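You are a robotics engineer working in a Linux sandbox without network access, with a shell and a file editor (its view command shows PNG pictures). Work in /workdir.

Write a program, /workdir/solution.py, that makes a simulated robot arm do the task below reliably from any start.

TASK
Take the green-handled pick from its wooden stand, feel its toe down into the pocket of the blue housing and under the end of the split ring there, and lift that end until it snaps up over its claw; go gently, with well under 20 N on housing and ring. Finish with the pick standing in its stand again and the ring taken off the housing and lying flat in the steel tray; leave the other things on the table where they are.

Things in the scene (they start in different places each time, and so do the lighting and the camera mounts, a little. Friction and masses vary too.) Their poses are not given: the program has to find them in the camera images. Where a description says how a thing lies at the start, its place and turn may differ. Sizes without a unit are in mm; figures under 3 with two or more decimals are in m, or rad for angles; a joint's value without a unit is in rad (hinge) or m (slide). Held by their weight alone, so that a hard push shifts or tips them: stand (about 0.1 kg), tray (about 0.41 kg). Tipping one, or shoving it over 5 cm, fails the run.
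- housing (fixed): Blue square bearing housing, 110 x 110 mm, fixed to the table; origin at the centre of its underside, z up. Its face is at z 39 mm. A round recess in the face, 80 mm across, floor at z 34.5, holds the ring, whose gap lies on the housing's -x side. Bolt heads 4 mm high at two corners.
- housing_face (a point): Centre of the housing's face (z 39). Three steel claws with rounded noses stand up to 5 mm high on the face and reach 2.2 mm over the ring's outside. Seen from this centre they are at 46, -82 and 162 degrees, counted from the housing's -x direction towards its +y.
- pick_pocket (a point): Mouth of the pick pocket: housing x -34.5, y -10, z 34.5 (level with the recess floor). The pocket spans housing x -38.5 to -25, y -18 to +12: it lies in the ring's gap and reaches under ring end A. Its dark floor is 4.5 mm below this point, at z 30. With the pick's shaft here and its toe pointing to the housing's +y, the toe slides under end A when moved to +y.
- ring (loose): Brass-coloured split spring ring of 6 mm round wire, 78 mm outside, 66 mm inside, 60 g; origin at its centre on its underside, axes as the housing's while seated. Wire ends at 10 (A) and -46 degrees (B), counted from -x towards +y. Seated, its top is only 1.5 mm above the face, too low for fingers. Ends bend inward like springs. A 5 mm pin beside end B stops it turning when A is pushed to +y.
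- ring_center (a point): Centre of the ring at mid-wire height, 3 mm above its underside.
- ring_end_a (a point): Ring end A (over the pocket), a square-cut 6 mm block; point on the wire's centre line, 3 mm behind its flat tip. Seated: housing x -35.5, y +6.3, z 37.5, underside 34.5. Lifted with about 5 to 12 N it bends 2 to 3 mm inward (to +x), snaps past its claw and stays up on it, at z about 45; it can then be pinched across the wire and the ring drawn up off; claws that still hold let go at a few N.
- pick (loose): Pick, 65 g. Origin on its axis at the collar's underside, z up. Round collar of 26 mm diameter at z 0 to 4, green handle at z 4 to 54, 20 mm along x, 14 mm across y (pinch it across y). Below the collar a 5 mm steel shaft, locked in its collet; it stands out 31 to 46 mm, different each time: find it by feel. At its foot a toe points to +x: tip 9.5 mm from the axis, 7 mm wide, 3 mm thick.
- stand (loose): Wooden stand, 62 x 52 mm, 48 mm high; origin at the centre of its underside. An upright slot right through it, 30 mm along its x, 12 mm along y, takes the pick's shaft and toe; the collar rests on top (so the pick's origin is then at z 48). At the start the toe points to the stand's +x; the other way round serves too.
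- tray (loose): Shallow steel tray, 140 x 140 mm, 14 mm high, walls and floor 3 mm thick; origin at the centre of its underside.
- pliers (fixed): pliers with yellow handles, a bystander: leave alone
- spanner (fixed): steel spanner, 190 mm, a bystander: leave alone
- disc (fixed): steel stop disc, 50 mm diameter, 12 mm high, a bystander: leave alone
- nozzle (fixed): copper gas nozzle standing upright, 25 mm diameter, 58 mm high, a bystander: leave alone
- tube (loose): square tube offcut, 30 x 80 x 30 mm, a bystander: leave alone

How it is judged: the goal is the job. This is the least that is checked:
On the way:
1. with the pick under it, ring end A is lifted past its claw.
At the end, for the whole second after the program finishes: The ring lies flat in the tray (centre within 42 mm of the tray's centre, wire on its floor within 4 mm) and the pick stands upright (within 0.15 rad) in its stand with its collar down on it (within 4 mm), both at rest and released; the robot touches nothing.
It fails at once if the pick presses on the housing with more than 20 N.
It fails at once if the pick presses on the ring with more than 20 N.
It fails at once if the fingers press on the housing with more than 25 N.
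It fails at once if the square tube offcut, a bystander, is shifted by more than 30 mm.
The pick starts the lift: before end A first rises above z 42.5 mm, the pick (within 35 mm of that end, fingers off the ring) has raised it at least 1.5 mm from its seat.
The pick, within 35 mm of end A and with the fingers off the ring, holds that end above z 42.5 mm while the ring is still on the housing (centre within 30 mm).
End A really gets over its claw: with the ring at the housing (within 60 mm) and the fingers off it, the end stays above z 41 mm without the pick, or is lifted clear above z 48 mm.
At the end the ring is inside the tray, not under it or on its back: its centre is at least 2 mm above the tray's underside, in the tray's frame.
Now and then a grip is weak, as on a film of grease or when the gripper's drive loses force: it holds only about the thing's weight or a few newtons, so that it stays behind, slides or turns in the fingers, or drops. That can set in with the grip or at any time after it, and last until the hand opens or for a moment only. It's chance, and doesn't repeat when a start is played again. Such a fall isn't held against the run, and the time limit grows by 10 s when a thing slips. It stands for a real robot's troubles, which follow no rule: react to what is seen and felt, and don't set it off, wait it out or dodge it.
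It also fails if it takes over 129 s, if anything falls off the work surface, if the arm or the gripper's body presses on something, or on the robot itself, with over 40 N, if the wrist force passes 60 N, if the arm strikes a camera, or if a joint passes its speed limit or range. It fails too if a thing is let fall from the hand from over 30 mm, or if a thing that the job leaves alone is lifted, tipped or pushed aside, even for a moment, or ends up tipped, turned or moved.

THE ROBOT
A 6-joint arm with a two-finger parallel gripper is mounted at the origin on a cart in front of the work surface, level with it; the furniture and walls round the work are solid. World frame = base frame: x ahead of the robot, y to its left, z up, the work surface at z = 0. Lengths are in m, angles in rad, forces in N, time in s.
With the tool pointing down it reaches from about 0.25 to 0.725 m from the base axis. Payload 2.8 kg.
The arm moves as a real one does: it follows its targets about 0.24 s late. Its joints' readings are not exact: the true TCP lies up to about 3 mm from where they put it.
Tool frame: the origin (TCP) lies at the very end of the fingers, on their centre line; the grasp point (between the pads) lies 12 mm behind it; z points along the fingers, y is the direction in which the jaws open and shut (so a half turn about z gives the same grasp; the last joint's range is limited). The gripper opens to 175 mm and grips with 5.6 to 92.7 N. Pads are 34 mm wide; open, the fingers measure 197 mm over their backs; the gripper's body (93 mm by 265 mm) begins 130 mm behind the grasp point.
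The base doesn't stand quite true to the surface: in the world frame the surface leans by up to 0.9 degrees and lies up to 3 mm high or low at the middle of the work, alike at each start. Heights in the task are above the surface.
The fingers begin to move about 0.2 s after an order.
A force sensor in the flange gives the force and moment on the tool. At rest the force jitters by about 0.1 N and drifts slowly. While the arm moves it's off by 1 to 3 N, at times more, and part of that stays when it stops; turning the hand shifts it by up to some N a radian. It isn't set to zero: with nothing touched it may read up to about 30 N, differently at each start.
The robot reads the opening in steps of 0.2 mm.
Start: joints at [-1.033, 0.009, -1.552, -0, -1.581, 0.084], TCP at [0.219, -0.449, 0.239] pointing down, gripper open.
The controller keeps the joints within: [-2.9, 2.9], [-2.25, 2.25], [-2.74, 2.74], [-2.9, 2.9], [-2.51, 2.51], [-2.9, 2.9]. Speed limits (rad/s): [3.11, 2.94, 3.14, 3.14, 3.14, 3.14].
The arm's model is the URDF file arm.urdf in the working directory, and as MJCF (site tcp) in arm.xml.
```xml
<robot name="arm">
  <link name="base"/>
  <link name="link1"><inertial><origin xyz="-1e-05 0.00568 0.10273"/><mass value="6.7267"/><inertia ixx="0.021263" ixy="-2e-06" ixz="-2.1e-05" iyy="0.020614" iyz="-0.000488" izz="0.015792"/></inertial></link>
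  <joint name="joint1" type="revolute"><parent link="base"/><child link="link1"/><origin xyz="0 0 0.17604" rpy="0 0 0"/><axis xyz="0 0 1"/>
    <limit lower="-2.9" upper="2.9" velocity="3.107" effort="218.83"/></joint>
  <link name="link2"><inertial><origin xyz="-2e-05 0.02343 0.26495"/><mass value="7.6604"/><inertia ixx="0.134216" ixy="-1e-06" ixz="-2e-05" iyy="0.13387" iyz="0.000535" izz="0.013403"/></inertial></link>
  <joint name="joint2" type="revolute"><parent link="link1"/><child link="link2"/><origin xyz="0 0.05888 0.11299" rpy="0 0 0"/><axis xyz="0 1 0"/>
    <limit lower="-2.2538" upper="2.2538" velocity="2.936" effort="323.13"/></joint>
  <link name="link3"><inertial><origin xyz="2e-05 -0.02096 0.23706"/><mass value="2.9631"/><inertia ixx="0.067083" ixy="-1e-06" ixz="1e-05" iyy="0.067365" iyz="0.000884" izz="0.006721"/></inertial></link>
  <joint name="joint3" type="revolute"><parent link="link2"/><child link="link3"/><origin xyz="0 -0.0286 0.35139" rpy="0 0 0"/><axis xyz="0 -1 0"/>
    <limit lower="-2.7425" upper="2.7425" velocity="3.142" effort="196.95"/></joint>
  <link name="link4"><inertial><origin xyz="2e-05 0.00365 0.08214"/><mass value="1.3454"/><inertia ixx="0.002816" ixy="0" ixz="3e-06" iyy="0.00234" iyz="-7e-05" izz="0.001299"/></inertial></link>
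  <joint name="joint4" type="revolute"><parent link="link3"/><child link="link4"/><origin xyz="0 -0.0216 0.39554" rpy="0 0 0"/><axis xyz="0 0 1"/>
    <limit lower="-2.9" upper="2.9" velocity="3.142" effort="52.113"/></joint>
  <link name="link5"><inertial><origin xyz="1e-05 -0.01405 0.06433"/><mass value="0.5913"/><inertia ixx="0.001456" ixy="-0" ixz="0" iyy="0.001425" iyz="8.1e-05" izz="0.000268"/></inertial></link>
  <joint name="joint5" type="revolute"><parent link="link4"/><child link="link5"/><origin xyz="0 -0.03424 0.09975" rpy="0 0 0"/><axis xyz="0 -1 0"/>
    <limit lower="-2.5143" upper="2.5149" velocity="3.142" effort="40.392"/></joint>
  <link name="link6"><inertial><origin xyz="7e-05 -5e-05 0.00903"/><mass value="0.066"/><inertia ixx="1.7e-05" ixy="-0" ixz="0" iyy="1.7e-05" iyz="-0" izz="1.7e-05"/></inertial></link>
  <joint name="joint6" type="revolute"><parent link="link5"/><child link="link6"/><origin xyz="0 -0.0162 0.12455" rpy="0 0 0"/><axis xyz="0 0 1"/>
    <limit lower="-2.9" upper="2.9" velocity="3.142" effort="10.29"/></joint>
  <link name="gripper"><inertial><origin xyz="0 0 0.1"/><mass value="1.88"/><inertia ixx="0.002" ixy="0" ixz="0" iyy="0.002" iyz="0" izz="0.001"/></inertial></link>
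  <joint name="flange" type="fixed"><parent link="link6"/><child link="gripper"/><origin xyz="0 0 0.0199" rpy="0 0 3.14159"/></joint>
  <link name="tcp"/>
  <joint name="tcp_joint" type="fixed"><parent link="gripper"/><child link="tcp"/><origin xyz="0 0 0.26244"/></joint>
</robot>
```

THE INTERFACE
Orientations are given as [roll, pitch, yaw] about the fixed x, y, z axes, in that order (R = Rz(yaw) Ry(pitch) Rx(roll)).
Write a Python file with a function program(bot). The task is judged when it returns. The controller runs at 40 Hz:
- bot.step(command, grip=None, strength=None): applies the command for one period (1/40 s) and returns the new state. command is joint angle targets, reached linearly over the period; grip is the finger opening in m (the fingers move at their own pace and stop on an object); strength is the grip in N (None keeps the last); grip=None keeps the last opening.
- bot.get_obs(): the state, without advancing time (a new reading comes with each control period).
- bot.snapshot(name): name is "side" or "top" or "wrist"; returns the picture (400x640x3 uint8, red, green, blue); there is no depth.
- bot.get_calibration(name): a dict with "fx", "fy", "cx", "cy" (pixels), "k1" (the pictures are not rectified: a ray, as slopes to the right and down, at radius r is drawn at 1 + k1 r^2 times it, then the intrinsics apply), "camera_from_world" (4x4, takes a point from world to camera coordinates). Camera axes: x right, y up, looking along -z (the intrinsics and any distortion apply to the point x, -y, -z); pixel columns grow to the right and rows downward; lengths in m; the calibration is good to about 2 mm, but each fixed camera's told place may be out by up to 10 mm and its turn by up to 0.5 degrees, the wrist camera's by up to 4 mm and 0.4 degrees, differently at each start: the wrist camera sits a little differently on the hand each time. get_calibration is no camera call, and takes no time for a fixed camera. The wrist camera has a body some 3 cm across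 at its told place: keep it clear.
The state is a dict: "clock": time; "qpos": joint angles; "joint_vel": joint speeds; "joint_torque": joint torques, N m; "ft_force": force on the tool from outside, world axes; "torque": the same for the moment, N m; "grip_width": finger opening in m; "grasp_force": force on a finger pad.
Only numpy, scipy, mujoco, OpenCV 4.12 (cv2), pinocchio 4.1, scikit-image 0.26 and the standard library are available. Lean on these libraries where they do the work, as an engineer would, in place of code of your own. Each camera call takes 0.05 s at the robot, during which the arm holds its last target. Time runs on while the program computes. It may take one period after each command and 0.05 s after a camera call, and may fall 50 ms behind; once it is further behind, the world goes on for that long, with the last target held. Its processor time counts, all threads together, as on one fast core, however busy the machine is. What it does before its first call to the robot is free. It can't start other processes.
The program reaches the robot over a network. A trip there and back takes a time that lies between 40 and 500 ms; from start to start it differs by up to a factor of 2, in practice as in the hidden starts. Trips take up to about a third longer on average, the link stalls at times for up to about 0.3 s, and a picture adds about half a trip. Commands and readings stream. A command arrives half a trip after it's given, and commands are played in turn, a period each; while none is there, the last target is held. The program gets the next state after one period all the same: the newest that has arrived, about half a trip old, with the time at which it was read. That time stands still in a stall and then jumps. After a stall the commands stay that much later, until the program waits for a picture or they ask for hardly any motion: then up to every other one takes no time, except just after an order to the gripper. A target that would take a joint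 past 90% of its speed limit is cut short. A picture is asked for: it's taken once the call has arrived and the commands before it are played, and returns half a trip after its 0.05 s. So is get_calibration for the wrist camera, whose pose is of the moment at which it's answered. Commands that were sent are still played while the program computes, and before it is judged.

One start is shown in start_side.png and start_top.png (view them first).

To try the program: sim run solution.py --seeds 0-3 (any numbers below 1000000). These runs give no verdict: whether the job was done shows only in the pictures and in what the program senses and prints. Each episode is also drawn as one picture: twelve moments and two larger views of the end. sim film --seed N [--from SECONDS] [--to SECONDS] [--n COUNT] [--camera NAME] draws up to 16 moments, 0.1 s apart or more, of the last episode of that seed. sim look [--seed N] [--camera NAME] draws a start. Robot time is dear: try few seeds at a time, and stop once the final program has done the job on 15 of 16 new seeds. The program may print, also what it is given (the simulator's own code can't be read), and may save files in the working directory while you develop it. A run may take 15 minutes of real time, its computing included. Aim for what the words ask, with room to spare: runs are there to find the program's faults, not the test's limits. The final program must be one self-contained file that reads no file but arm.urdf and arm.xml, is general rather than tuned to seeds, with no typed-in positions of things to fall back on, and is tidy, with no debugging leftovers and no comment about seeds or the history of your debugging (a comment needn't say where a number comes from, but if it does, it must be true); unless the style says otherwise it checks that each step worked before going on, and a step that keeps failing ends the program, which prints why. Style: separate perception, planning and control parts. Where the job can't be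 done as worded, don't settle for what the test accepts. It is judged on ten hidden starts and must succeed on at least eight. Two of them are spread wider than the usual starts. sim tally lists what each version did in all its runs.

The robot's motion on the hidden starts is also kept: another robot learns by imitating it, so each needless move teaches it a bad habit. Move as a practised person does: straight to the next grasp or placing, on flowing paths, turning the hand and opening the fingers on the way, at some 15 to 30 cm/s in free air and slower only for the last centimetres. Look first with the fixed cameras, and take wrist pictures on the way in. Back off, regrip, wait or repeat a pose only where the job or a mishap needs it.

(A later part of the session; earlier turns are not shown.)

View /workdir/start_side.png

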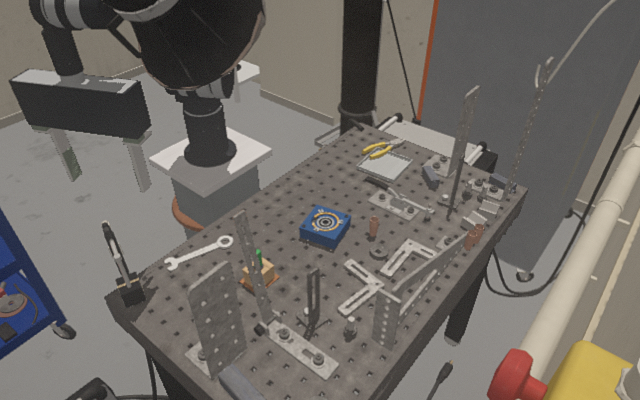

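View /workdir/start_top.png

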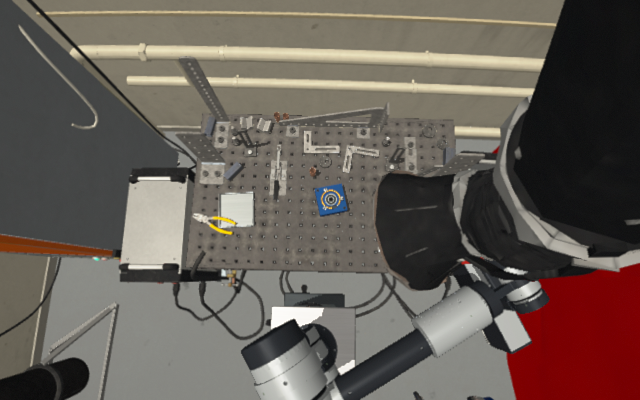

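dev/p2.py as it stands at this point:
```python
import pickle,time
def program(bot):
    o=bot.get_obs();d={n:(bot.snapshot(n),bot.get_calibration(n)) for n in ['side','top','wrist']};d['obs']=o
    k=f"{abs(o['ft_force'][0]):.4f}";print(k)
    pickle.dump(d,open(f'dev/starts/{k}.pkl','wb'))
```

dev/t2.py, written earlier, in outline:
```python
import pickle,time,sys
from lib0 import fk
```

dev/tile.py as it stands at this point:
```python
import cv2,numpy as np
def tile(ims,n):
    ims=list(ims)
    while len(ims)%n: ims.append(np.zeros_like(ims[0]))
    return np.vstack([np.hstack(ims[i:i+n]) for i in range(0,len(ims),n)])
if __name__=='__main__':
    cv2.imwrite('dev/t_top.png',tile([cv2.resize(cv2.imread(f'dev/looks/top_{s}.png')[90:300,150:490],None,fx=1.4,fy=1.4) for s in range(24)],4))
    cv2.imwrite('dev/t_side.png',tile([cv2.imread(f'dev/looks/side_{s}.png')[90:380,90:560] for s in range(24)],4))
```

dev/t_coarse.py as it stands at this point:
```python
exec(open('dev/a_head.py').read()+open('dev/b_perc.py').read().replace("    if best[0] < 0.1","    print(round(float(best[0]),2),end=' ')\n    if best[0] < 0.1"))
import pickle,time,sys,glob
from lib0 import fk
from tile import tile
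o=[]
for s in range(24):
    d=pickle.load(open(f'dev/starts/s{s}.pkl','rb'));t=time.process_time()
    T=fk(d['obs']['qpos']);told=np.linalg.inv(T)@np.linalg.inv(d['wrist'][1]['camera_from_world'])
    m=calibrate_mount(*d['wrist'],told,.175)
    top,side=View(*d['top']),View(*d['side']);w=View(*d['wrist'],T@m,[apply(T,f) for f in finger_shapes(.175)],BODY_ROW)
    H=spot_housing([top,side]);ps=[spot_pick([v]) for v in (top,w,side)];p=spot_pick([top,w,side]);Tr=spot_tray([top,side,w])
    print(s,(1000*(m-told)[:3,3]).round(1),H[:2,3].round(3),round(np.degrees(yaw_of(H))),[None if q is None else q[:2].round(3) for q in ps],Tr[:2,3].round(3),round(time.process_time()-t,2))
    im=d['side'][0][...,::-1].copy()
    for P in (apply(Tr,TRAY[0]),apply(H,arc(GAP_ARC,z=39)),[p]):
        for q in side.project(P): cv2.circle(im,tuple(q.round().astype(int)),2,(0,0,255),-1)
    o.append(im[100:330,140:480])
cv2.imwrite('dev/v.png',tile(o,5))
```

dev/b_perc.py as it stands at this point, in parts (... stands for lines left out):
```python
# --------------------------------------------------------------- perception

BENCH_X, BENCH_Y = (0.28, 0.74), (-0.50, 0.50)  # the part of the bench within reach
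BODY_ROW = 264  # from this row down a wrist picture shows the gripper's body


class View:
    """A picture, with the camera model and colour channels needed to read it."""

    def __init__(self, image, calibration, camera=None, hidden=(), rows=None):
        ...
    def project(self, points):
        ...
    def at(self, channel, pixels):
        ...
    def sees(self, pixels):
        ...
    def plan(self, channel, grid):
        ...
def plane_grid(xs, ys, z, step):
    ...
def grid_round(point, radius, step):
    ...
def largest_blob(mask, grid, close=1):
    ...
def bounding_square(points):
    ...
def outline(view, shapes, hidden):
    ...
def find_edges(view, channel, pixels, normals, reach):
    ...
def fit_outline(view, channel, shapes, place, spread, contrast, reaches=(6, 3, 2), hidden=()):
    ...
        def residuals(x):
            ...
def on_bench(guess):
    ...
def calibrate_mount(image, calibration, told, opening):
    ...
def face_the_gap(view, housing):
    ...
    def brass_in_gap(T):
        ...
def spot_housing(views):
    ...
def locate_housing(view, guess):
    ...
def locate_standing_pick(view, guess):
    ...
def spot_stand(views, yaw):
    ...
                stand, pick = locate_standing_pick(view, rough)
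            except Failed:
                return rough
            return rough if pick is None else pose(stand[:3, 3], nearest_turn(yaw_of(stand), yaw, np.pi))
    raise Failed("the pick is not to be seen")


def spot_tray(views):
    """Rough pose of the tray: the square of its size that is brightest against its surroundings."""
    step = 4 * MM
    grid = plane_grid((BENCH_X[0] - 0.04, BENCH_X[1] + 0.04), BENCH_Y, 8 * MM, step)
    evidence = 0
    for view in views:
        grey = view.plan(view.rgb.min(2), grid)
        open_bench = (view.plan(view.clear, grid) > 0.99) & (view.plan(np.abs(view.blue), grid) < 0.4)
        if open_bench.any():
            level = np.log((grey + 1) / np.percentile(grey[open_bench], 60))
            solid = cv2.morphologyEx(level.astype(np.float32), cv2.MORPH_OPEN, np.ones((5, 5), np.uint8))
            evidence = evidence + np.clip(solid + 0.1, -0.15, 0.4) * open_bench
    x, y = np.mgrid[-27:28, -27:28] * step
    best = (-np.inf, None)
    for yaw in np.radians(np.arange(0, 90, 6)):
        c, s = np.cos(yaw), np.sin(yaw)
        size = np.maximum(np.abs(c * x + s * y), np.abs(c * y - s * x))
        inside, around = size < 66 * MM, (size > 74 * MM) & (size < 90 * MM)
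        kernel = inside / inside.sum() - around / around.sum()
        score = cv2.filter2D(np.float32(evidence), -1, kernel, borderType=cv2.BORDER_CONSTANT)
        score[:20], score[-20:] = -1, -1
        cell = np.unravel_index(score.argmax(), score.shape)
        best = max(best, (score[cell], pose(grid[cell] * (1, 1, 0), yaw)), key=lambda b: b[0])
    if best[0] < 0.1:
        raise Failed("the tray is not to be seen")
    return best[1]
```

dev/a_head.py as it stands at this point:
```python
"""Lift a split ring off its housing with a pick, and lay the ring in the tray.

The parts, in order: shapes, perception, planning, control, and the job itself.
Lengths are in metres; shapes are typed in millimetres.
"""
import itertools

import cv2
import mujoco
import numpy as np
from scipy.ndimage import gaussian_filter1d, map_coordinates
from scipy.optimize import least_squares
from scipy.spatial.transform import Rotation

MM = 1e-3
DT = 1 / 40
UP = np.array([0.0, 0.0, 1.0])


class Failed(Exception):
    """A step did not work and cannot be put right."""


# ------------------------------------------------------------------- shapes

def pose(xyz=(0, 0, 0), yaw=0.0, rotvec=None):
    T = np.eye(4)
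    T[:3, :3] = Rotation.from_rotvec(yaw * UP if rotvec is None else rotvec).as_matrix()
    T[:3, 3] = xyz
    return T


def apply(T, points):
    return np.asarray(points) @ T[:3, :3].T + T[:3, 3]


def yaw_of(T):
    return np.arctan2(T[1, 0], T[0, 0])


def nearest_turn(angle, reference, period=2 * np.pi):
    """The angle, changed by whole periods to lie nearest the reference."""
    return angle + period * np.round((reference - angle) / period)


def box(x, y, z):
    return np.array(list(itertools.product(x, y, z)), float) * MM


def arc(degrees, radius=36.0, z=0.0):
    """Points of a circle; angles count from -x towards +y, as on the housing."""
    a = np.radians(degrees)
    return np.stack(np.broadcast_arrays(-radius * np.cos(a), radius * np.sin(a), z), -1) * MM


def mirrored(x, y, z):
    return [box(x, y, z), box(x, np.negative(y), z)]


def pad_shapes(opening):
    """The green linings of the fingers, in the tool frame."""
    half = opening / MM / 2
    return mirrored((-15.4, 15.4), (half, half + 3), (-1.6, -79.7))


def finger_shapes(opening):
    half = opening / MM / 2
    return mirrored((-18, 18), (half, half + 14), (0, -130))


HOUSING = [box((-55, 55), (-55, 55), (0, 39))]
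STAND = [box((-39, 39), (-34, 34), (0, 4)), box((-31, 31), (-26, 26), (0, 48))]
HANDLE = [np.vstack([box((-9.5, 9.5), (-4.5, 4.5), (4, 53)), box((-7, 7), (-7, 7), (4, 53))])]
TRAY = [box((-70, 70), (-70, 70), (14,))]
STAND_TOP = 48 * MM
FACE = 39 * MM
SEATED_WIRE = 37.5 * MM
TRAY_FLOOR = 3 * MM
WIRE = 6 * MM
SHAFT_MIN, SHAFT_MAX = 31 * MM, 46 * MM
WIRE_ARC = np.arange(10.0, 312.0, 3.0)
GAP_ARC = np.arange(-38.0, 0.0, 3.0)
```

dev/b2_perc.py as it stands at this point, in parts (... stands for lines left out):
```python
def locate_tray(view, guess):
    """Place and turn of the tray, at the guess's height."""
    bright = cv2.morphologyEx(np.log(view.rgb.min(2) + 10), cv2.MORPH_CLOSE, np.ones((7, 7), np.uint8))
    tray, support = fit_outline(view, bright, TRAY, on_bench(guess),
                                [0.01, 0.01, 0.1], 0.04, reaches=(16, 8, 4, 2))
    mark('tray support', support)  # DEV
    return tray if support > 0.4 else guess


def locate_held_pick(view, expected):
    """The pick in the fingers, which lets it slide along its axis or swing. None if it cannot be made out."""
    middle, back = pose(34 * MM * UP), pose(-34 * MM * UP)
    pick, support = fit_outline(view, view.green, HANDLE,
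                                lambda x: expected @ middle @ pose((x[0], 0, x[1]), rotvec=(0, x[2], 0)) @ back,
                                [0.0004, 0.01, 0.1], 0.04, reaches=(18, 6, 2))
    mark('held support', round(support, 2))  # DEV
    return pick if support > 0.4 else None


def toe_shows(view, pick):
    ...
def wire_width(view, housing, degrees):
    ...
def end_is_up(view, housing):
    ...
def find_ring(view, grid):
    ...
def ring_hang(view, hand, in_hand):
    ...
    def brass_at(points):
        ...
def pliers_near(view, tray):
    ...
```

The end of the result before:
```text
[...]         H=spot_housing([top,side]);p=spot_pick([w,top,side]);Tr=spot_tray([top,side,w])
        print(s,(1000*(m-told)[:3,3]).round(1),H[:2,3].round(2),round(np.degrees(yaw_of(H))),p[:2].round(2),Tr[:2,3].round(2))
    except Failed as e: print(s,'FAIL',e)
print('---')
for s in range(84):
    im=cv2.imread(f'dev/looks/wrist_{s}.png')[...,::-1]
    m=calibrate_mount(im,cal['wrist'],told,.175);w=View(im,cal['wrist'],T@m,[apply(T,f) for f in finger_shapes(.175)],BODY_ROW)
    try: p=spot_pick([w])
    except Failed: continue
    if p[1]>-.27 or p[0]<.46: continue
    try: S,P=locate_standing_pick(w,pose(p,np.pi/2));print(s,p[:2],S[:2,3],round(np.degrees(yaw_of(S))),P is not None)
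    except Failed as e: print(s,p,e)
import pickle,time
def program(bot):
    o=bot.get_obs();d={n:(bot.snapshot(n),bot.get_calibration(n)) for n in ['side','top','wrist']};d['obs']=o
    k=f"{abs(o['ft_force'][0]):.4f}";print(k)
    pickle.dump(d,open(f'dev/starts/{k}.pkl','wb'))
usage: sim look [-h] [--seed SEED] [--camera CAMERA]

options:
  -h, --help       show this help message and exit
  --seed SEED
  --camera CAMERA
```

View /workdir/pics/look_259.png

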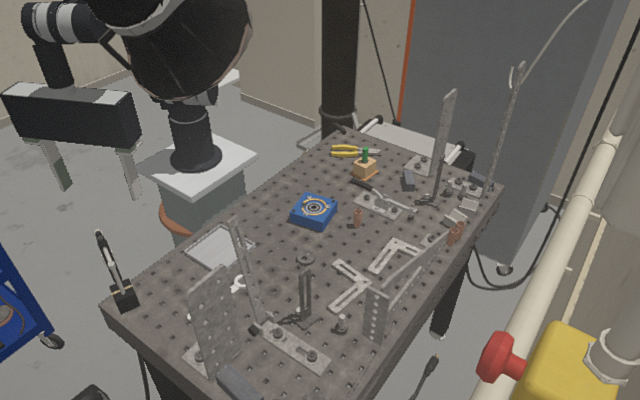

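```bash
cd /workdir; sim run dev/p2.py --seeds 102 | head -6; f=$(ls -t dev/starts/*.pkl | head -1); mv $f dev/starts/s102.pkl
cat > dev/t8.py <<'E'
from t2 import *
from tile import tile
import os
D={s:pickle.load(open(f'dev/starts/s{s}.pkl','rb')) for s in [*range(24),102]}
cal={n:dict(D[0][n][1]) for n in('top','side','wrist')}
for n in('top','side'):
    P=np.array([np.linalg.inv(d[n][1]['camera_from_world']) for d in D.values()]);cal[n]['camera_from_world']=np.linalg.inv(pose(P[:,:3,3].mean(0),rotvec=Rotation.from_matrix(P[:,:3,:3]).mean().as_rotvec()))
    if __name__=='__main__':print(n,P[:,:3,3].std(0))
def views(s):
    d=D.get(s) or dict({n:(cv2.imread(f'dev/looks/{n}_{s}.png')[...,::-1],cal[n]) for n in cal},obs=D[0]['obs'])
    T=fk(d['obs']['qpos']);told=np.linalg.inv(T)@np.linalg.inv(d['wrist'][1]['camera_from_world'])
    m=calibrate_mount(*d['wrist'],told,.175)
    return [View(*d['top']),View(*d['side']),View(*d['wrist'],T@m,[apply(T,f) for f in finger_shapes(.175)],BODY_ROW)]
if __name__=='__main__':
    grid=plane_grid((.2,.8),(-.56,.56),.008,.002);o=[]
    for s in map(int,sys.argv[1].split(',')):
        for v in views(s): o.append(cv2.resize(np.dstack([v.plan(v.rgb[...,c],grid) for c in (2,1,0)]).astype(np.uint8)[::-1,::-1].copy(),None,fx=1.1,fy=1.1))
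    cv2.imwrite('dev/v.png',tile(o,3))
E
python dev/t8.py 102,0,1,5,9
```

View /workdir/dev/v.png

```text
seed 102: ran (3.28 s)
  peaks (forces smoothed over 0.04 s; joint_speed as a share of its limit): {'wrist_N': 0.04, 'joint_speed': 0.0}
  printed:
    9.5573
1 run
top [0.0117 0.0078 0.0143]
side [0.0114 0.0121 0.0112]
```

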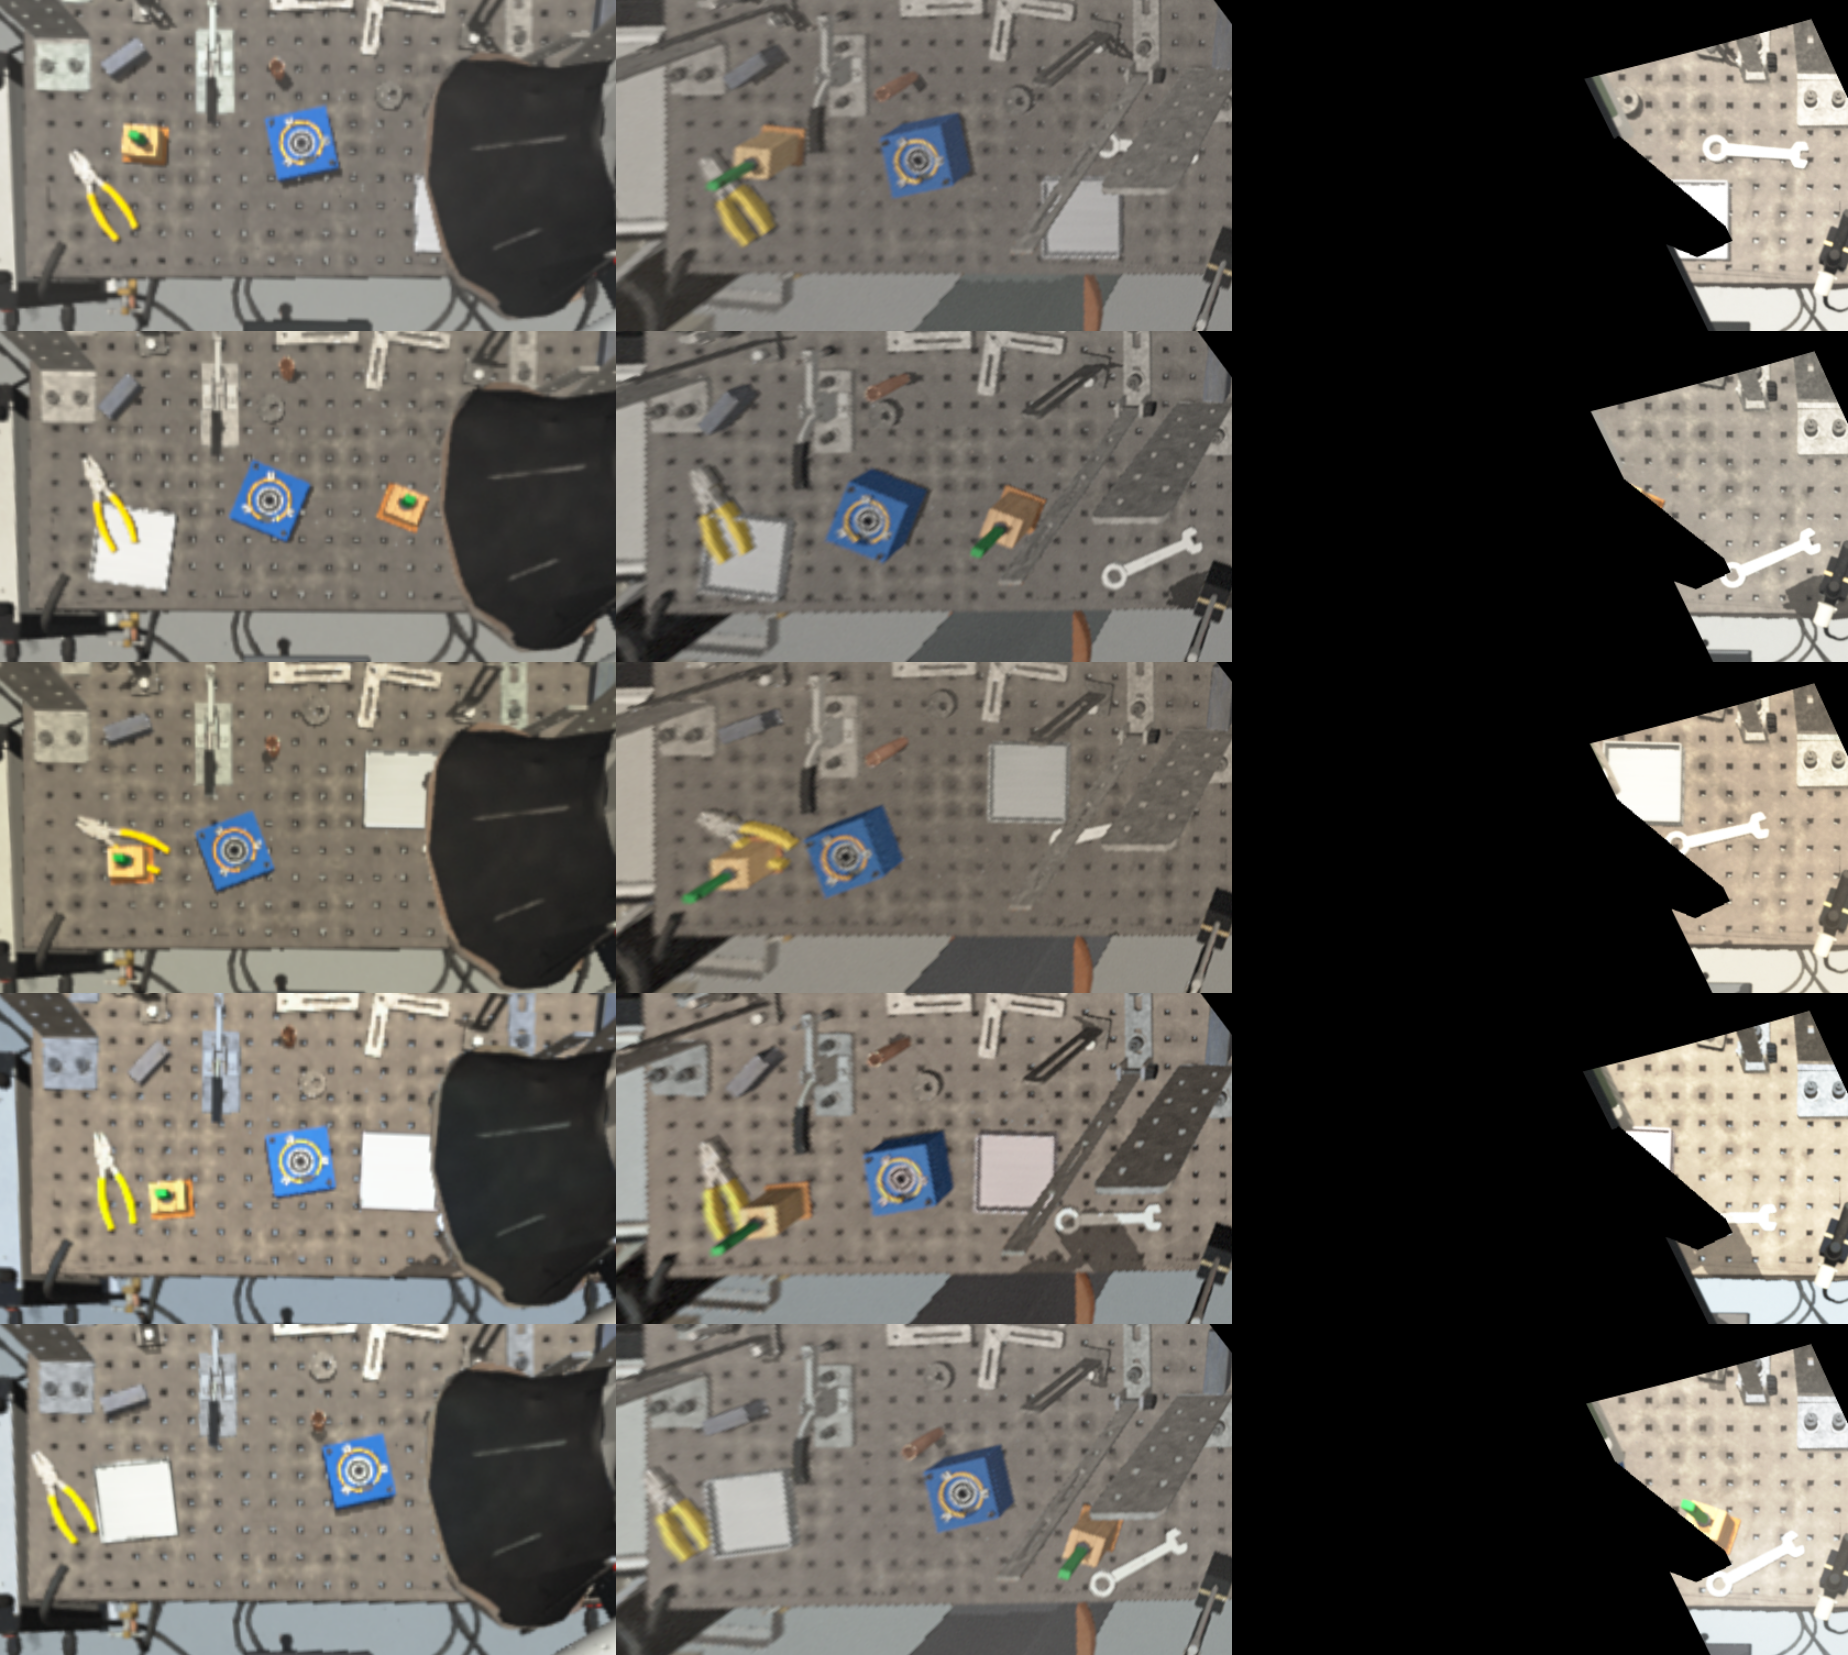

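```bash
cd /workdir; for s in $(seq 200 259); do for c in top side wrist; do p=$(sim look --seed $s --camera $c | awk '{print $2}'); mv $p dev/looks/${c}_$s.png; done; done
cat > dev/t9.py <<'E'
from t8 import *
step=4*MM
grid = plane_grid((BENCH_X[0] - 0.04, BENCH_X[1] + 0.04), BENCH_Y, 8 * MM, step)
x, y = np.mgrid[-27:28, -27:28] * step
K=[]
for yaw in np.radians(np.arange(0, 90, 6)):
    c, s = np.cos(yaw), np.sin(yaw);size = np.maximum(np.abs(c * x + s * y), np.abs(c * y - s * x))
    K.append((size < 66 * MM, (size > 74 * MM) & (size < 90 * MM)))
def levels(vs):
    L=[]
    for view in vs:
        grey = view.plan(view.rgb.min(2), grid)
        ob = (view.plan(view.clear, grid) > 0.99) & (view.plan(np.abs(view.blue), grid) < 0.4)
        level = np.log((grey + 1) / np.percentile(grey[ob], 60)).astype(np.float32)
        L.append((level,ob))
    return L
op=lambda l,n=5:cv2.morphologyEx(l,cv2.MORPH_OPEN,np.ones((n,n),np.uint8))
def old(L): return sum(np.clip(op(l)+.1,-.15,.4)*o for l,o in L)
def mx(L): return np.max([np.clip(op(l)+.1,0,.3)*o for l,o in L],0)/.3
def mx9(L): return np.max([np.clip(op(l,9)+.1,0,.3)*o for l,o in L],0)/.3
def mx7(L): return np.max([np.clip(op(l,7)+.1,0,.25)*o for l,o in L],0)/.25
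def mx9b(L): return np.max([np.clip(op(l,9)+.05,0,.2)*o for l,o in L],0)/.2
def ev(e,reach,w=1):
    sc=np.max([cv2.filter2D(np.float32(e),-1,i/i.sum()-w*a/a.sum(),borderType=cv2.BORDER_CONSTANT) for i,a in K],0)
    sc[:20],sc[-20:]=-1,-1
    if reach: sc[np.hypot(grid[...,0],grid[...,1])>.76]=-1
    c=np.unravel_index(sc.argmax(),sc.shape);far=np.linalg.norm(grid-grid[c],axis=2)>.12
    return sc[c],sc[far].max(),grid[c][:2]
S=[*range(84),102,*range(200,260)]
if __name__=='__main__':
  LL={s:levels(views(s)) for s in S};R={}
  for f,r in ((old,0),(old,1),(mx,0),(mx,1),(mx7,1),(mx9,0),(mx9,1),(mx9b,1)):
    o=[ev(f(LL[s]),r) for s in S];b=np.array([a[0] for a in o]);n=np.array([a[1] for a in o]);R[f.__name__,r]=np.array([a[2] for a in o])
    k=np.argsort(-n/b)[:6];print(f.__name__,r,'min best',b.min().round(2),'max 2nd',n.max().round(2),[(S[i],round(float(n[i]/b[i]),2)) for i in k])
  ref=R['mx9',1]
  for k,v in R.items(): print(k,[(S[i],int(d*1e3)) for i,d in enumerate(np.linalg.norm(v-ref,axis=1)) if d>.013])
  print(ref.min(0),ref.max(0))
E
python dev/t9.py
```

```text
old 0 min best 0.2 max 2nd 0.38 [(207, 0.99), (230, 0.98), (216, 0.97), (30, 0.95), (102, 0.93), (237, 0.89)]
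old 1 min best 0.2 max 2nd 0.38 [(230, 0.95), (102, 0.85), (207, 0.8), (65, 0.75), (257, 0.74), (234, 0.74)]
mx 0 min best 0.45 max 2nd 0.6 [(233, 1.0), (208, 1.0), (74, 1.0), (200, 0.99), (13, 0.99), (234, 0.99)]
mx 1 min best 0.34 max 2nd 0.54 [(233, 1.0), (222, 1.0), (257, 0.99), (216, 0.99), (234, 0.99), (55, 0.98)]
mx7 1 min best 0.35 max 2nd 0.55 [(233, 0.99), (234, 0.99), (257, 0.98), (247, 0.97), (222, 0.97), (65, 0.97)]
mx9 0 min best 0.33 max 2nd 0.57 [(58, 1.0), (76, 0.99), (230, 0.97), (233, 0.94), (30, 0.92), (234, 0.89)]
mx9 1 min best 0.33 max 2nd 0.57 [(58, 1.0), (76, 0.99), (233, 0.94), (230, 0.92), (30, 0.9), (65, 0.87)]
mx9b 1 min best 0.32 max 2nd 0.64 [(30, 0.97), (76, 0.96), (233, 0.95), (58, 0.94), (65, 0.93), (230, 0.92)]
('old', 0) [(29, 16), (30, 14), (34, 48), (40, 57), (47, 20), (51, 40), (55, 17), (57, 24), (67, 16), (68, 29), (76, 236), (83, 62), (102, 765), (200, 53), (207, 28), (212, 32), (216, 65), (217, 14), (218, 24), (220, 20), (221, 28), (228, 44), (230, 181), (236, 44), (253, 52)]
('old', 1) [(29, 16), (30, 14), (34, 48), (40, 57), (47, 20), (51, 40), (55, 17), (57, 24), (67, 16), (68, 29), (76, 236), (83, 62), (200, 53), (207, 28), (212, 32), (216, 65), (217, 14), (218, 24), (220, 20), (221, 28), (228, 44), (230, 181), (236, 44), (253, 52)]
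('mx', 0) [(29, 17), (30, 204), (34, 214), (39, 351), (42, 261), (45, 776), (46, 226), (55, 25), (58, 309), (65, 277), (71, 260), (74, 361), (76, 831), (102, 778), (200, 211), (207, 20), (208, 215), (215, 277), (216, 250), (218, 227), (220, 17), (221, 642), (222, 220), (227, 208), (230, 741), (232, 354), (233, 245), (240, 260), (257, 752)]
('mx', 1) [(29, 17), (30, 257), (55, 25), (58, 309), (65, 277), (76, 590), (102, 28), (207, 20), (216, 672), (220, 17), (222, 209), (227, 208), (230, 181), (233, 245), (257, 745)]
('mx7', 1) [(30, 257), (58, 313), (65, 292), (76, 589), (102, 28), (216, 66), (222, 32), (227, 204), (230, 688), (233, 25), (258, 24)]
('mx9', 0) []
('mx9', 1) []
('mx9b', 1) [(23, 20), (51, 36), (58, 308), (67, 32)]
[ 0.328 -0.38 ] [0.604 0.356]
```

```bash
cd /workdir; python dev/t8.py 58,76,230,30,233,216
```

View /workdir/dev/v.png

```text
top [0.0117 0.0078 0.0143]
side [0.0114 0.0121 0.0112]
```

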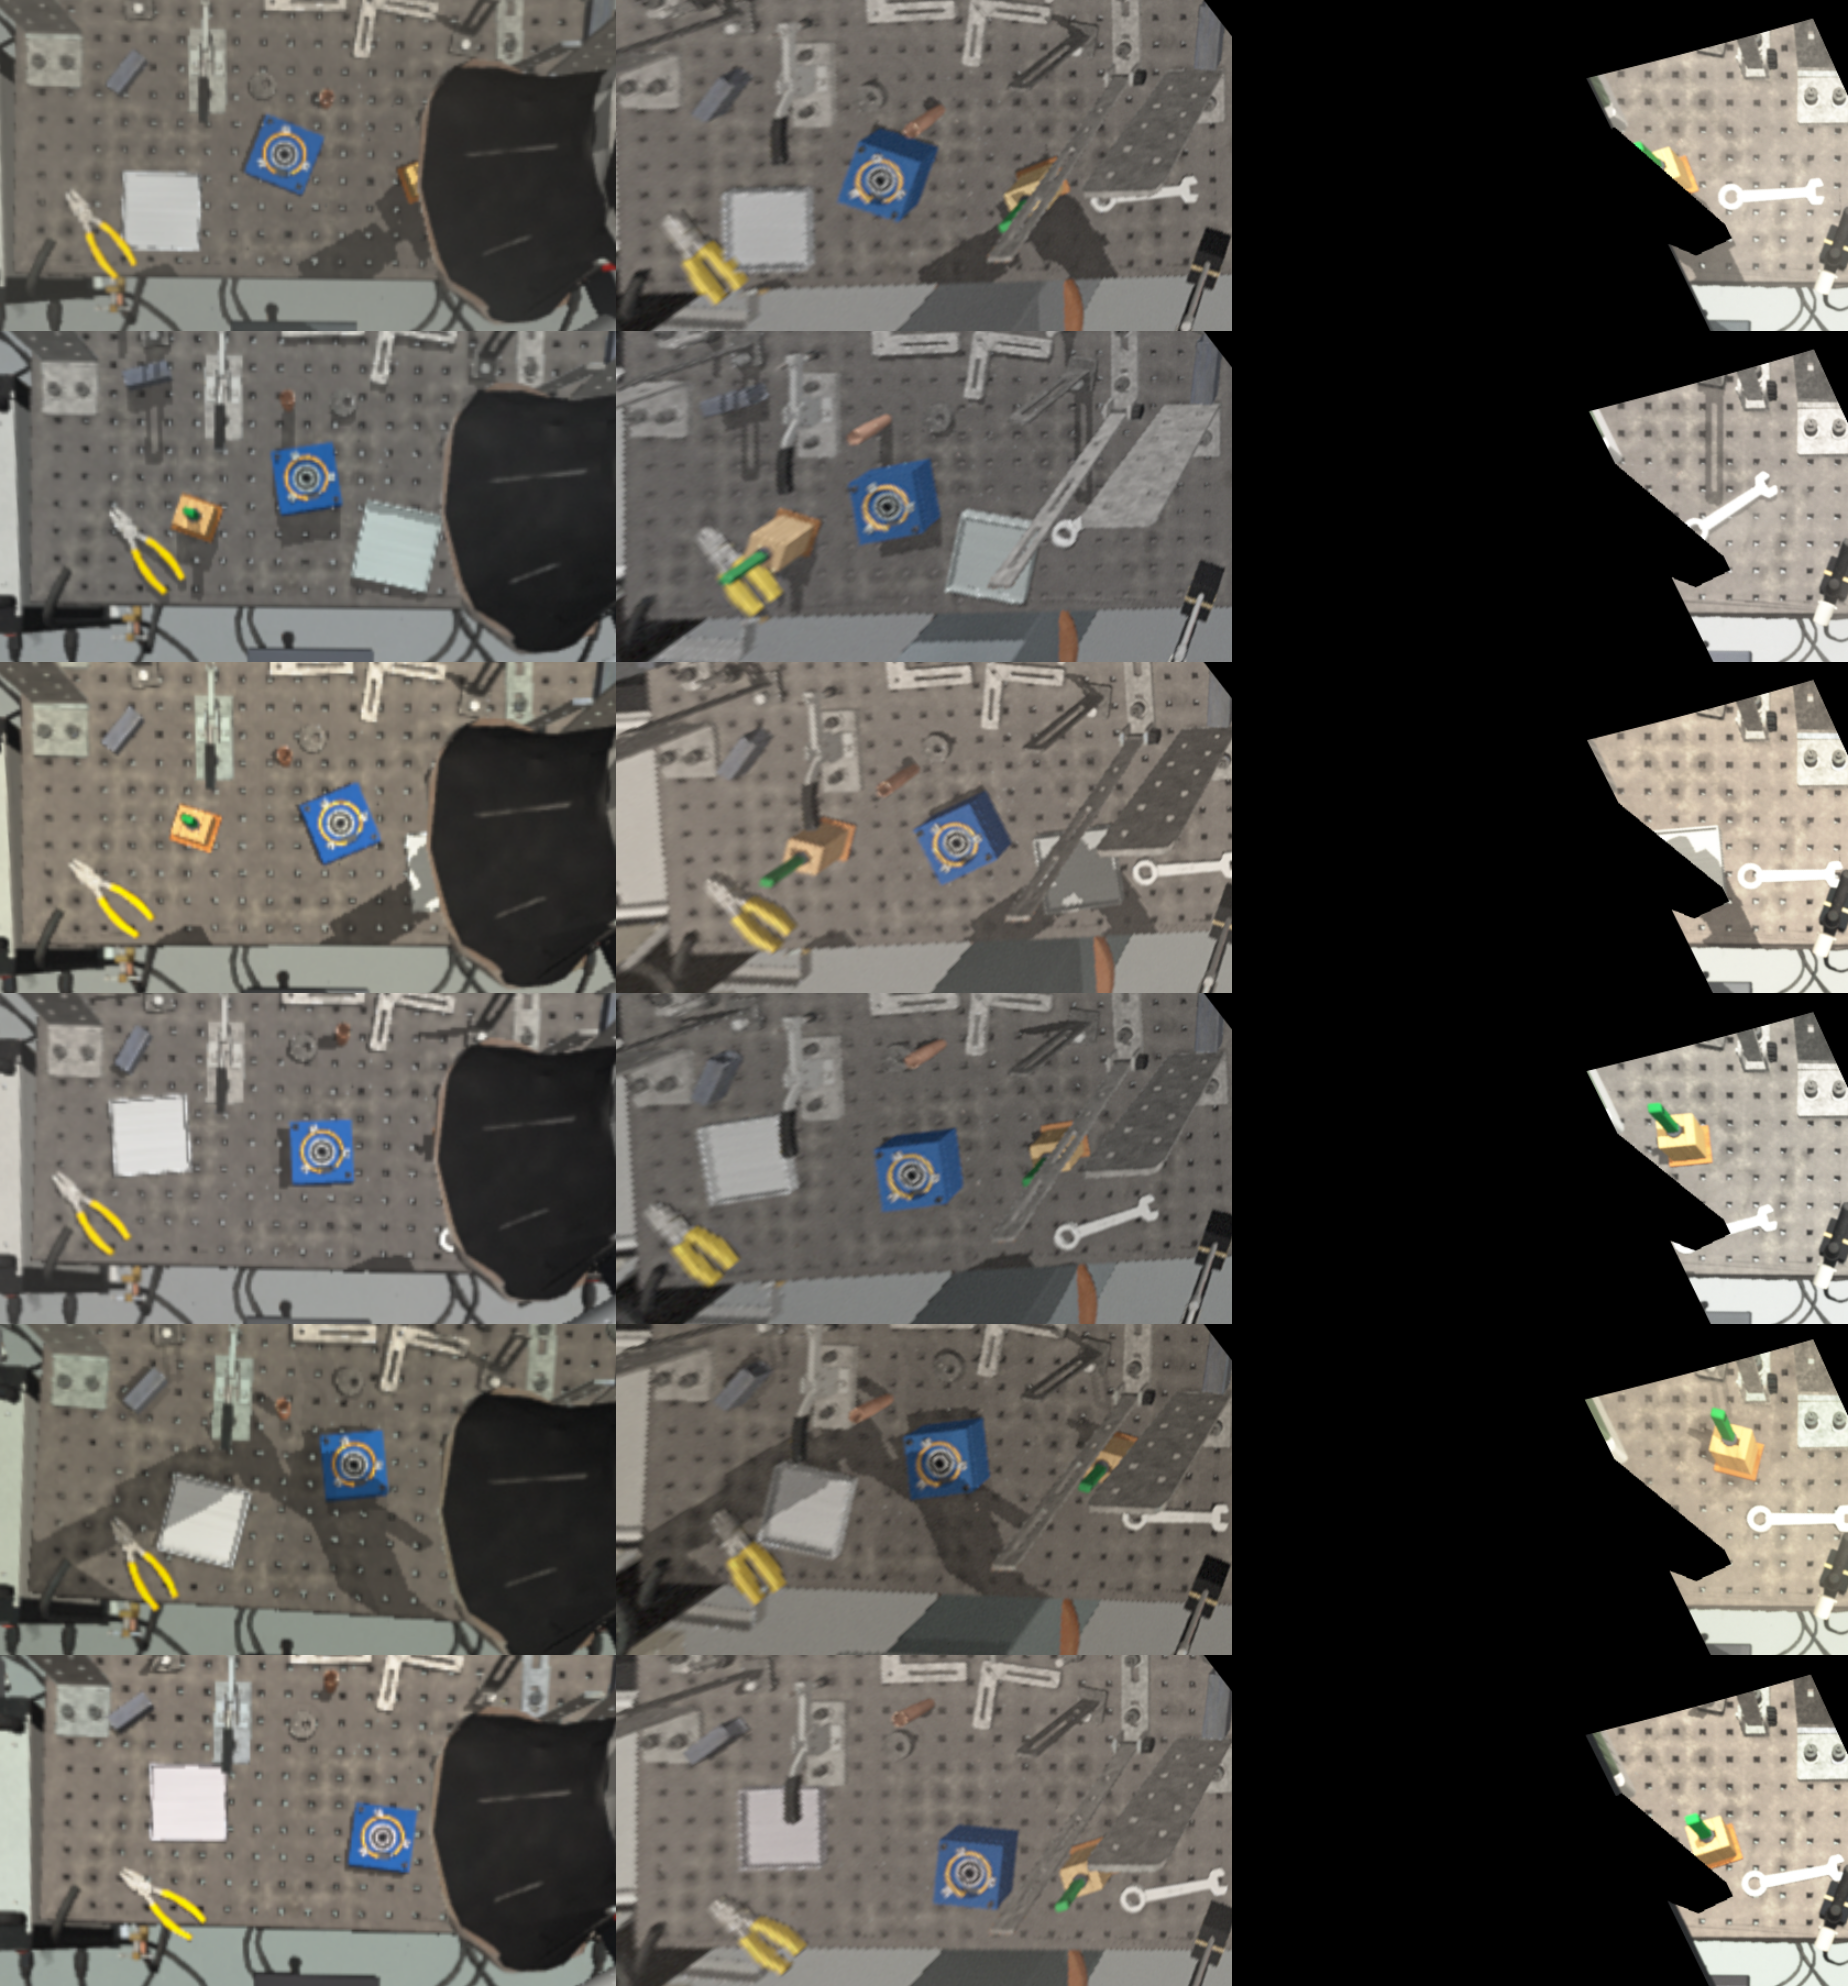

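```bash
cd /workdir; cat > dev/t10.py <<'E'
from t9 import *
def feats(vs):
    L=[]
    for view in vs:
        grey = view.plan(view.rgb.min(2), grid); blue=view.plan(view.blue,grid)
        ob = (view.plan(view.clear, grid) > 0.99) & (np.abs(blue) < 0.4)
        level = np.log((grey + 1) / np.percentile(grey[ob], 60)).astype(np.float32)
        ob&=level>-.75
        L.append((level,ob,cv2.medianBlur(np.float32(blue-np.median(blue[ob])),3)))
    return L
def mk(n,kc,ks):
    def f(L):
        out=[]
        for l,o,b in L:
            rough=cv2.morphologyEx(l,cv2.MORPH_GRADIENT,np.ones((7,7),np.uint8))
            out.append((np.clip(op(l,n)+.1,0,.3)+kc*np.clip(op(b,5),0,.06)+ks*np.clip(1-rough/.15,0,1))*o)
        return out
    return f
def ev2(E,pw):
    tot=0
    for e in E:
        sc=np.max([cv2.filter2D(np.float32(e),-1,i/i.sum()-a/a.sum(),borderType=cv2.BORDER_CONSTANT) for i,a in K],0)
        tot=tot+cv2.dilate(sc.clip(0),np.ones((7,7)))**pw
    sc=cv2.blur(tot**(1/pw),(5,5));sc[:20],sc[-20:]=-1,-1
    sc[np.hypot(grid[...,0],grid[...,1])>.74]=-1
    c=np.unravel_index(sc.argmax(),sc.shape);far=np.linalg.norm(grid-grid[c],axis=2)>.14
    return sc[c],sc[far].max(),grid[c][:2]
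LL={s:feats(views(s)) for s in S};R={}
for key in ((5,0,0),(9,0,0),(9,3,0),(9,0,.2),(9,3,.2),(9,3,.4),(11,3,.3)):
  for pw in (1,):
    o=[ev2(mk(*key)(LL[s]),pw) for s in S];b=np.array([a[0] for a in o]);n=np.array([a[1] for a in o]);R[key]=np.array([a[2] for a in o])
    k=np.argsort(-n/b)[:6];print(key,pw,'min best',b.min().round(2),'max 2nd',n.max().round(2),[(S[i],round(float(n[i]/b[i]),2)) for i in k],np.median(n/b).round(2))
ref=R[9,3,.2]
for k,v in R.items(): print(k,[(S[i],int(d*1e3)) for i,d in enumerate(np.linalg.norm(v-ref,axis=1)) if d>.025])
print(ref.min(0),ref.max(0),ref[S.index(230)],ref[S.index(102)])
E
python dev/t10.py
```

```text
(5, 0, 0) 1 min best 0.21 max 2nd 0.32 [(207, 0.94), (20, 0.75), (30, 0.75), (230, 0.75), (234, 0.74), (204, 0.72)] 0.46
(9, 0, 0) 1 min best 0.19 max 2nd 0.29 [(20, 0.78), (230, 0.74), (102, 0.71), (204, 0.71), (207, 0.67), (27, 0.66)] 0.37
(9, 3, 0) 1 min best 0.34 max 2nd 0.43 [(230, 0.84), (20, 0.67), (207, 0.65), (204, 0.63), (102, 0.6), (206, 0.58)] 0.36
(9, 0, 0.2) 1 min best 0.26 max 2nd 0.35 [(204, 0.88), (102, 0.79), (206, 0.69), (249, 0.66), (207, 0.64), (20, 0.64)] 0.37
(9, 3, 0.2) 1 min best 0.36 max 2nd 0.53 [(230, 0.98), (204, 0.74), (20, 0.71), (102, 0.67), (249, 0.62), (206, 0.61)] 0.36
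(9, 3, 0.4) 1 min best 0.43 max 2nd 0.66 [(230, 0.91), (204, 0.84), (20, 0.77), (102, 0.72), (249, 0.67), (71, 0.66)] 0.37
(11, 3, 0.3) 1 min best 0.39 max 2nd 0.59 [(204, 0.82), (230, 0.8), (20, 0.75), (102, 0.72), (217, 0.68), (249, 0.67)] 0.36
(5, 0, 0) [(207, 30), (230, 203)]
(9, 0, 0) [(230, 199)]
(9, 3, 0) []
(9, 0, 0.2) [(230, 199)]
(9, 3, 0.2) []
(9, 3, 0.4) [(230, 199)]
(11, 3, 0.3) [(230, 196)]
[ 0.352 -0.364] [0.6   0.336] [ 0.428 -0.26 ] [ 0.404 -0.276]
```

```bash
cd /workdir; python - <<'E'
def sub(f,a,b):
    s=open(f).read(); assert s.count(a)==1,(f,a); open(f,'w').write(s.replace(a,b))
s=open('dev/b_perc.py').read();i=s.index('def spot_tray')
open('dev/b_perc.py','w').write(s[:i]+'''def tray_match(view, grid):
    """For each of TRAY_YAWS and each place: how much more like bright steel a tray there is than its surroundings."""
    def solid(channel, size):
        return cv2.morphologyEx(np.float32(channel), cv2.MORPH_OPEN, np.ones((size, size), np.uint8))

    grey, blue = view.plan(view.rgb.min(2), grid), view.plan(view.blue, grid)
    bench = (view.plan(view.clear, grid) > 0.99) & (np.abs(blue) < 0.4)
    if not bench.any():
        return np.zeros((len(TRAY_YAWS), *grey.shape))
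    lighter = np.log((grey + 1) / np.percentile(grey[bench], 60))
    bench &= lighter > -0.75  # anything darker stands in the way
    bluer = cv2.medianBlur(blue - np.median(blue[bench]), 3)  # unlike lightness, this holds in a shadow
    steel = np.float32(bench) * ((solid(lighter, 9) + 0.1).clip(0, 0.3) + 3 * solid(bluer, 5).clip(0, 0.06))
    x, y = np.mgrid[-27:28, -27:28] * TRAY_STEP
    scores = []
    for c, s in zip(np.cos(TRAY_YAWS), np.sin(TRAY_YAWS)):
        size = np.maximum(np.abs(c * x + s * y), np.abs(c * y - s * x))
        inside, around = size < 66 * MM, (size > 74 * MM) & (size < 90 * MM)
        scores.append(cv2.filter2D(steel, -1, inside / inside.sum() - around / around.sum(),
                                   borderType=cv2.BORDER_CONSTANT))
    return np.clip(scores, 0, None)


def best_tray(score, grid):
    turn, i, j = np.unravel_index(score.argmax(), score.shape)
    return pose(grid[i, j] - 8 * MM * UP, TRAY_YAWS[turn])


def spot_tray(views, ruled_out=()):
    """Rough pose of the tray, on the bench and within reach. The views may disagree by a centimetre or two."""
    grid = plane_grid((BENCH_X[0] - 0.04, BENCH_X[1] + 0.04), BENCH_Y, 8 * MM, TRAY_STEP)
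    score = sum(0.2 * match + maximum_filter(match, (1, 7, 7)) for match in (tray_match(v, grid) for v in views))
    score *= (grid[..., 0] > BENCH_X[0] + 0.04) & (np.hypot(grid[..., 0], grid[..., 1]) < REACH)
    for place in ruled_out:
        score *= np.linalg.norm(grid - place, axis=2) > 80 * MM
    mark('tray score', score.max().round(2))  # DEV
    if score.max() < 0.15:
        raise Failed("the tray is not to be seen")
    return best_tray(score, grid)


''')
sub('dev/b_perc.py','''BODY_ROW = 264''','''REACH = 0.74
TRAY_STEP, TRAY_YAWS = 4 * MM, np.radians(np.arange(0, 90, 6))
BODY_ROW = 264''')
sub('dev/a_head.py','gaussian_filter1d, map_coordinates','gaussian_filter1d, map_coordinates, maximum_filter')
s=open('dev/b2_perc.py').read();i=s.index('def locate_held_pick')
open('dev/b2_perc.py','w').write('''def locate_tray(view, guess):
    """Place and turn of the tray, at the guess's height. None if there is no tray near the guess."""
    grid = grid_round(guess[:3, 3] + 8 * MM * UP, 0.2, TRAY_STEP)
    match = tray_match(view, grid) * (np.linalg.norm(grid - guess[:3, 3], axis=2) < 80 * MM)
    bright = cv2.morphologyEx(np.log(view.rgb.min(2) + 10), cv2.MORPH_CLOSE, np.ones((7, 7), np.uint8))
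    fits = [fit_outline(view, bright, TRAY, on_bench(start), [0.01, 0.01, 0.1], 0.04, reaches=(16, 8, 4, 2))
            for start in (guess, best_tray(match, grid))]
    tray, support = max(fits, key=lambda fit: fit[1])
    mark('tray support', [round(float(f[1]), 2) for f in fits], match.max().round(2))  # DEV
    return tray if support > 0.45 else None


'''+s[i:])
E
cat > dev/t11.py <<'E'
from t8 import *
import t2
M=[];t2.mark=lambda *a:M.append(a)
P={}
for s in [*range(84),102,*range(200,260)]:
    v=views(s);t=time.process_time();P[s]=spot_tray(v);t=time.process_time()-t;a=M[-1][1]
    try: spot_tray(v,[P[s][:3,3]]);
    except Failed: pass
    if M[-1][1]/a>.65 or a<.45: print(s,P[s][:2,3],a,M[-1][1])
print(t,np.min([p[:2,3] for p in P.values()],0),np.max([p[:2,3] for p in P.values()],0))
rng=np.random.default_rng(0);FP=[]
for n in [0,1,2,3,4,5,6,7,8,10,11,12,13,17,18,22,33,40,73]:
    V=load(f'r{n}');c=[v for v in V[5:] if abs(v.hand[2,3]-.09)<.006 and np.linalg.norm(v.hand[:2,3]-P[n][:2,3])<.09]
    if not c: print(n,'no view');continue
    v=c[-1];t=time.process_time();T=locate_tray(v,P[n]);t=time.process_time()-t;print(n,M[-1][1:],None if T is None else ((T-P[n])[:2,3]*1e3).round(),round(t,2),end=' | ')
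    for k in range(4):
        a=rng.uniform(0,7);T2=locate_tray(v,pose(P[n][:3,3]+.045*np.array([np.cos(a),np.sin(a),0]),a));print(None if T2 is None else round(np.linalg.norm((T2-T)[:2,3])*1e3),end=' ')
    for v in (V[1],V[0]):
      for k in range(10):
        g=pose(np.r_[v.camera[:2,3]+rng.uniform(-.15,.15,2),0],rng.uniform(0,7))
        if np.linalg.norm((g-P[n])[:2,3])>.2 and v.sees(v.project(g[None,:3,3]))[0]: locate_tray(v,g);FP.append((max(M[-1][1]),float(M[-1][2]),n,g[:2,3].round(2)))
    print()
print(len(FP),*sorted(FP,key=lambda f:-f[0])[:12],sep='\n')
E
python dev/t11.py
```

```text
230 [ 0.424 -0.26 ] 0.39 0.32
0.4687089399999991 [ 0.348 -0.364] [0.6   0.336]
Traceback (most recent call last):
  File "/workdir/dev/t11.py", line 13, in <module>
    V=load(f'r{n}');c=[v for v in V[5:] if abs(v.hand[2,3]-.09)<.006 and np.linalg.norm(v.hand[:2,3]-P[n][:2,3])<.09]
  File "/workdir/dev/t2.py", line 8, in load
    T=fk(pics[0][2]['qpos']);told=np.linalg.inv(T)@np.linalg.inv(cal['wrist']['camera_from_world'])
         ~~~~^^^
IndexError: list index out of range
```

```bash
cd /workdir; sed -i 's/for n in \[0,1,/for n in [1,/' dev/t11.py; python dev/t11.py
```

```text
230 [ 0.424 -0.26 ] 0.39 0.32
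0.47139436099999443 [ 0.348 -0.364] [0.6   0.336]
1 no view
2 no view
3 no view
4 ([0.93, 0.93], np.float32(0.2)) [ 0. -4.] 0.2 | 0 0 0 0 
5 ([0.77, 0.77], np.float32(0.22)) [-0. -1.] 0.17 | 0 0 0 0 
6 ([0.98, 0.98], np.float32(0.22)) [-4.  1.] 0.13 | 0 0 0 0 
7 ([0.83, 0.83], np.float32(0.13)) [-2. -4.] 0.15 | 0 0 0 0 
8 ([0.79, 0.79], np.float32(0.27)) [2. 4.] 0.15 | 0 0 0 0 
10 ([0.9, 0.9], np.float32(0.21)) [ 1. -8.] 0.18 | 0 0 0 0 
11 ([0.98, 0.98], np.float32(0.25)) [ 1. -2.] 0.18 | 0 0 0 0 
12 ([0.87, 0.87], np.float32(0.24)) [-0. -4.] 0.18 | 0 0 0 0 
13 ([0.89, 0.89], np.float32(0.18)) [ 2. -6.] 0.28 | None 0 0 None 
17 ([0.94, 0.94], np.float32(0.22)) [3. 3.] 0.17 | 0 0 0 0 
18 ([0.82, 0.82], np.float32(0.1)) [ 3. -8.] 0.15 | 0 0 0 0 
22 ([0.82, 0.82], np.float32(0.24)) [-2. -2.] 0.16 | 0 0 0 0 
33 ([0.91, 0.91], np.float32(0.23)) [  7. -16.] 0.18 | 0 0 0 0 
40 ([0.8, 0.18], np.float32(0.19)) [-16.   7.] 0.23 | None None None None 
73 ([0.76, 0.87], np.float32(0.24)) [ 19. -15.] 0.22 | 0 0 0 0 
274
(0.76, 0.05000000074505806, 5, array([ 0.37, -0.64]))
(0.75, 0.03999999910593033, 4, array([ 0.36, -0.64]))
(0.75, 0.029999999329447746, 22, array([ 0.35, -0.62]))
(0.64, 0.019999999552965164, 22, array([ 0.34, -0.63]))
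(0.47, 0.09000000357627869, 4, array([0.62, 0.13]))
(0.45, 0.07999999821186066, 11, array([0.58, 0.5 ]))
(0.45, 0.17000000178813934, 11, array([0.65, 0.44]))
(0.39, 0.05999999865889549, 73, array([ 0.11, -0.37]))
(0.38, 0.09000000357627869, 5, array([0.57, 0.45]))
(0.38, 0.019999999552965164, 5, array([0.56, 0.21]))
(0.34, 0.05999999865889549, 40, array([ 0.22, -0.39]))
(0.33, 0.1599999964237213, 6, array([ 0.32, -0.32]))
```

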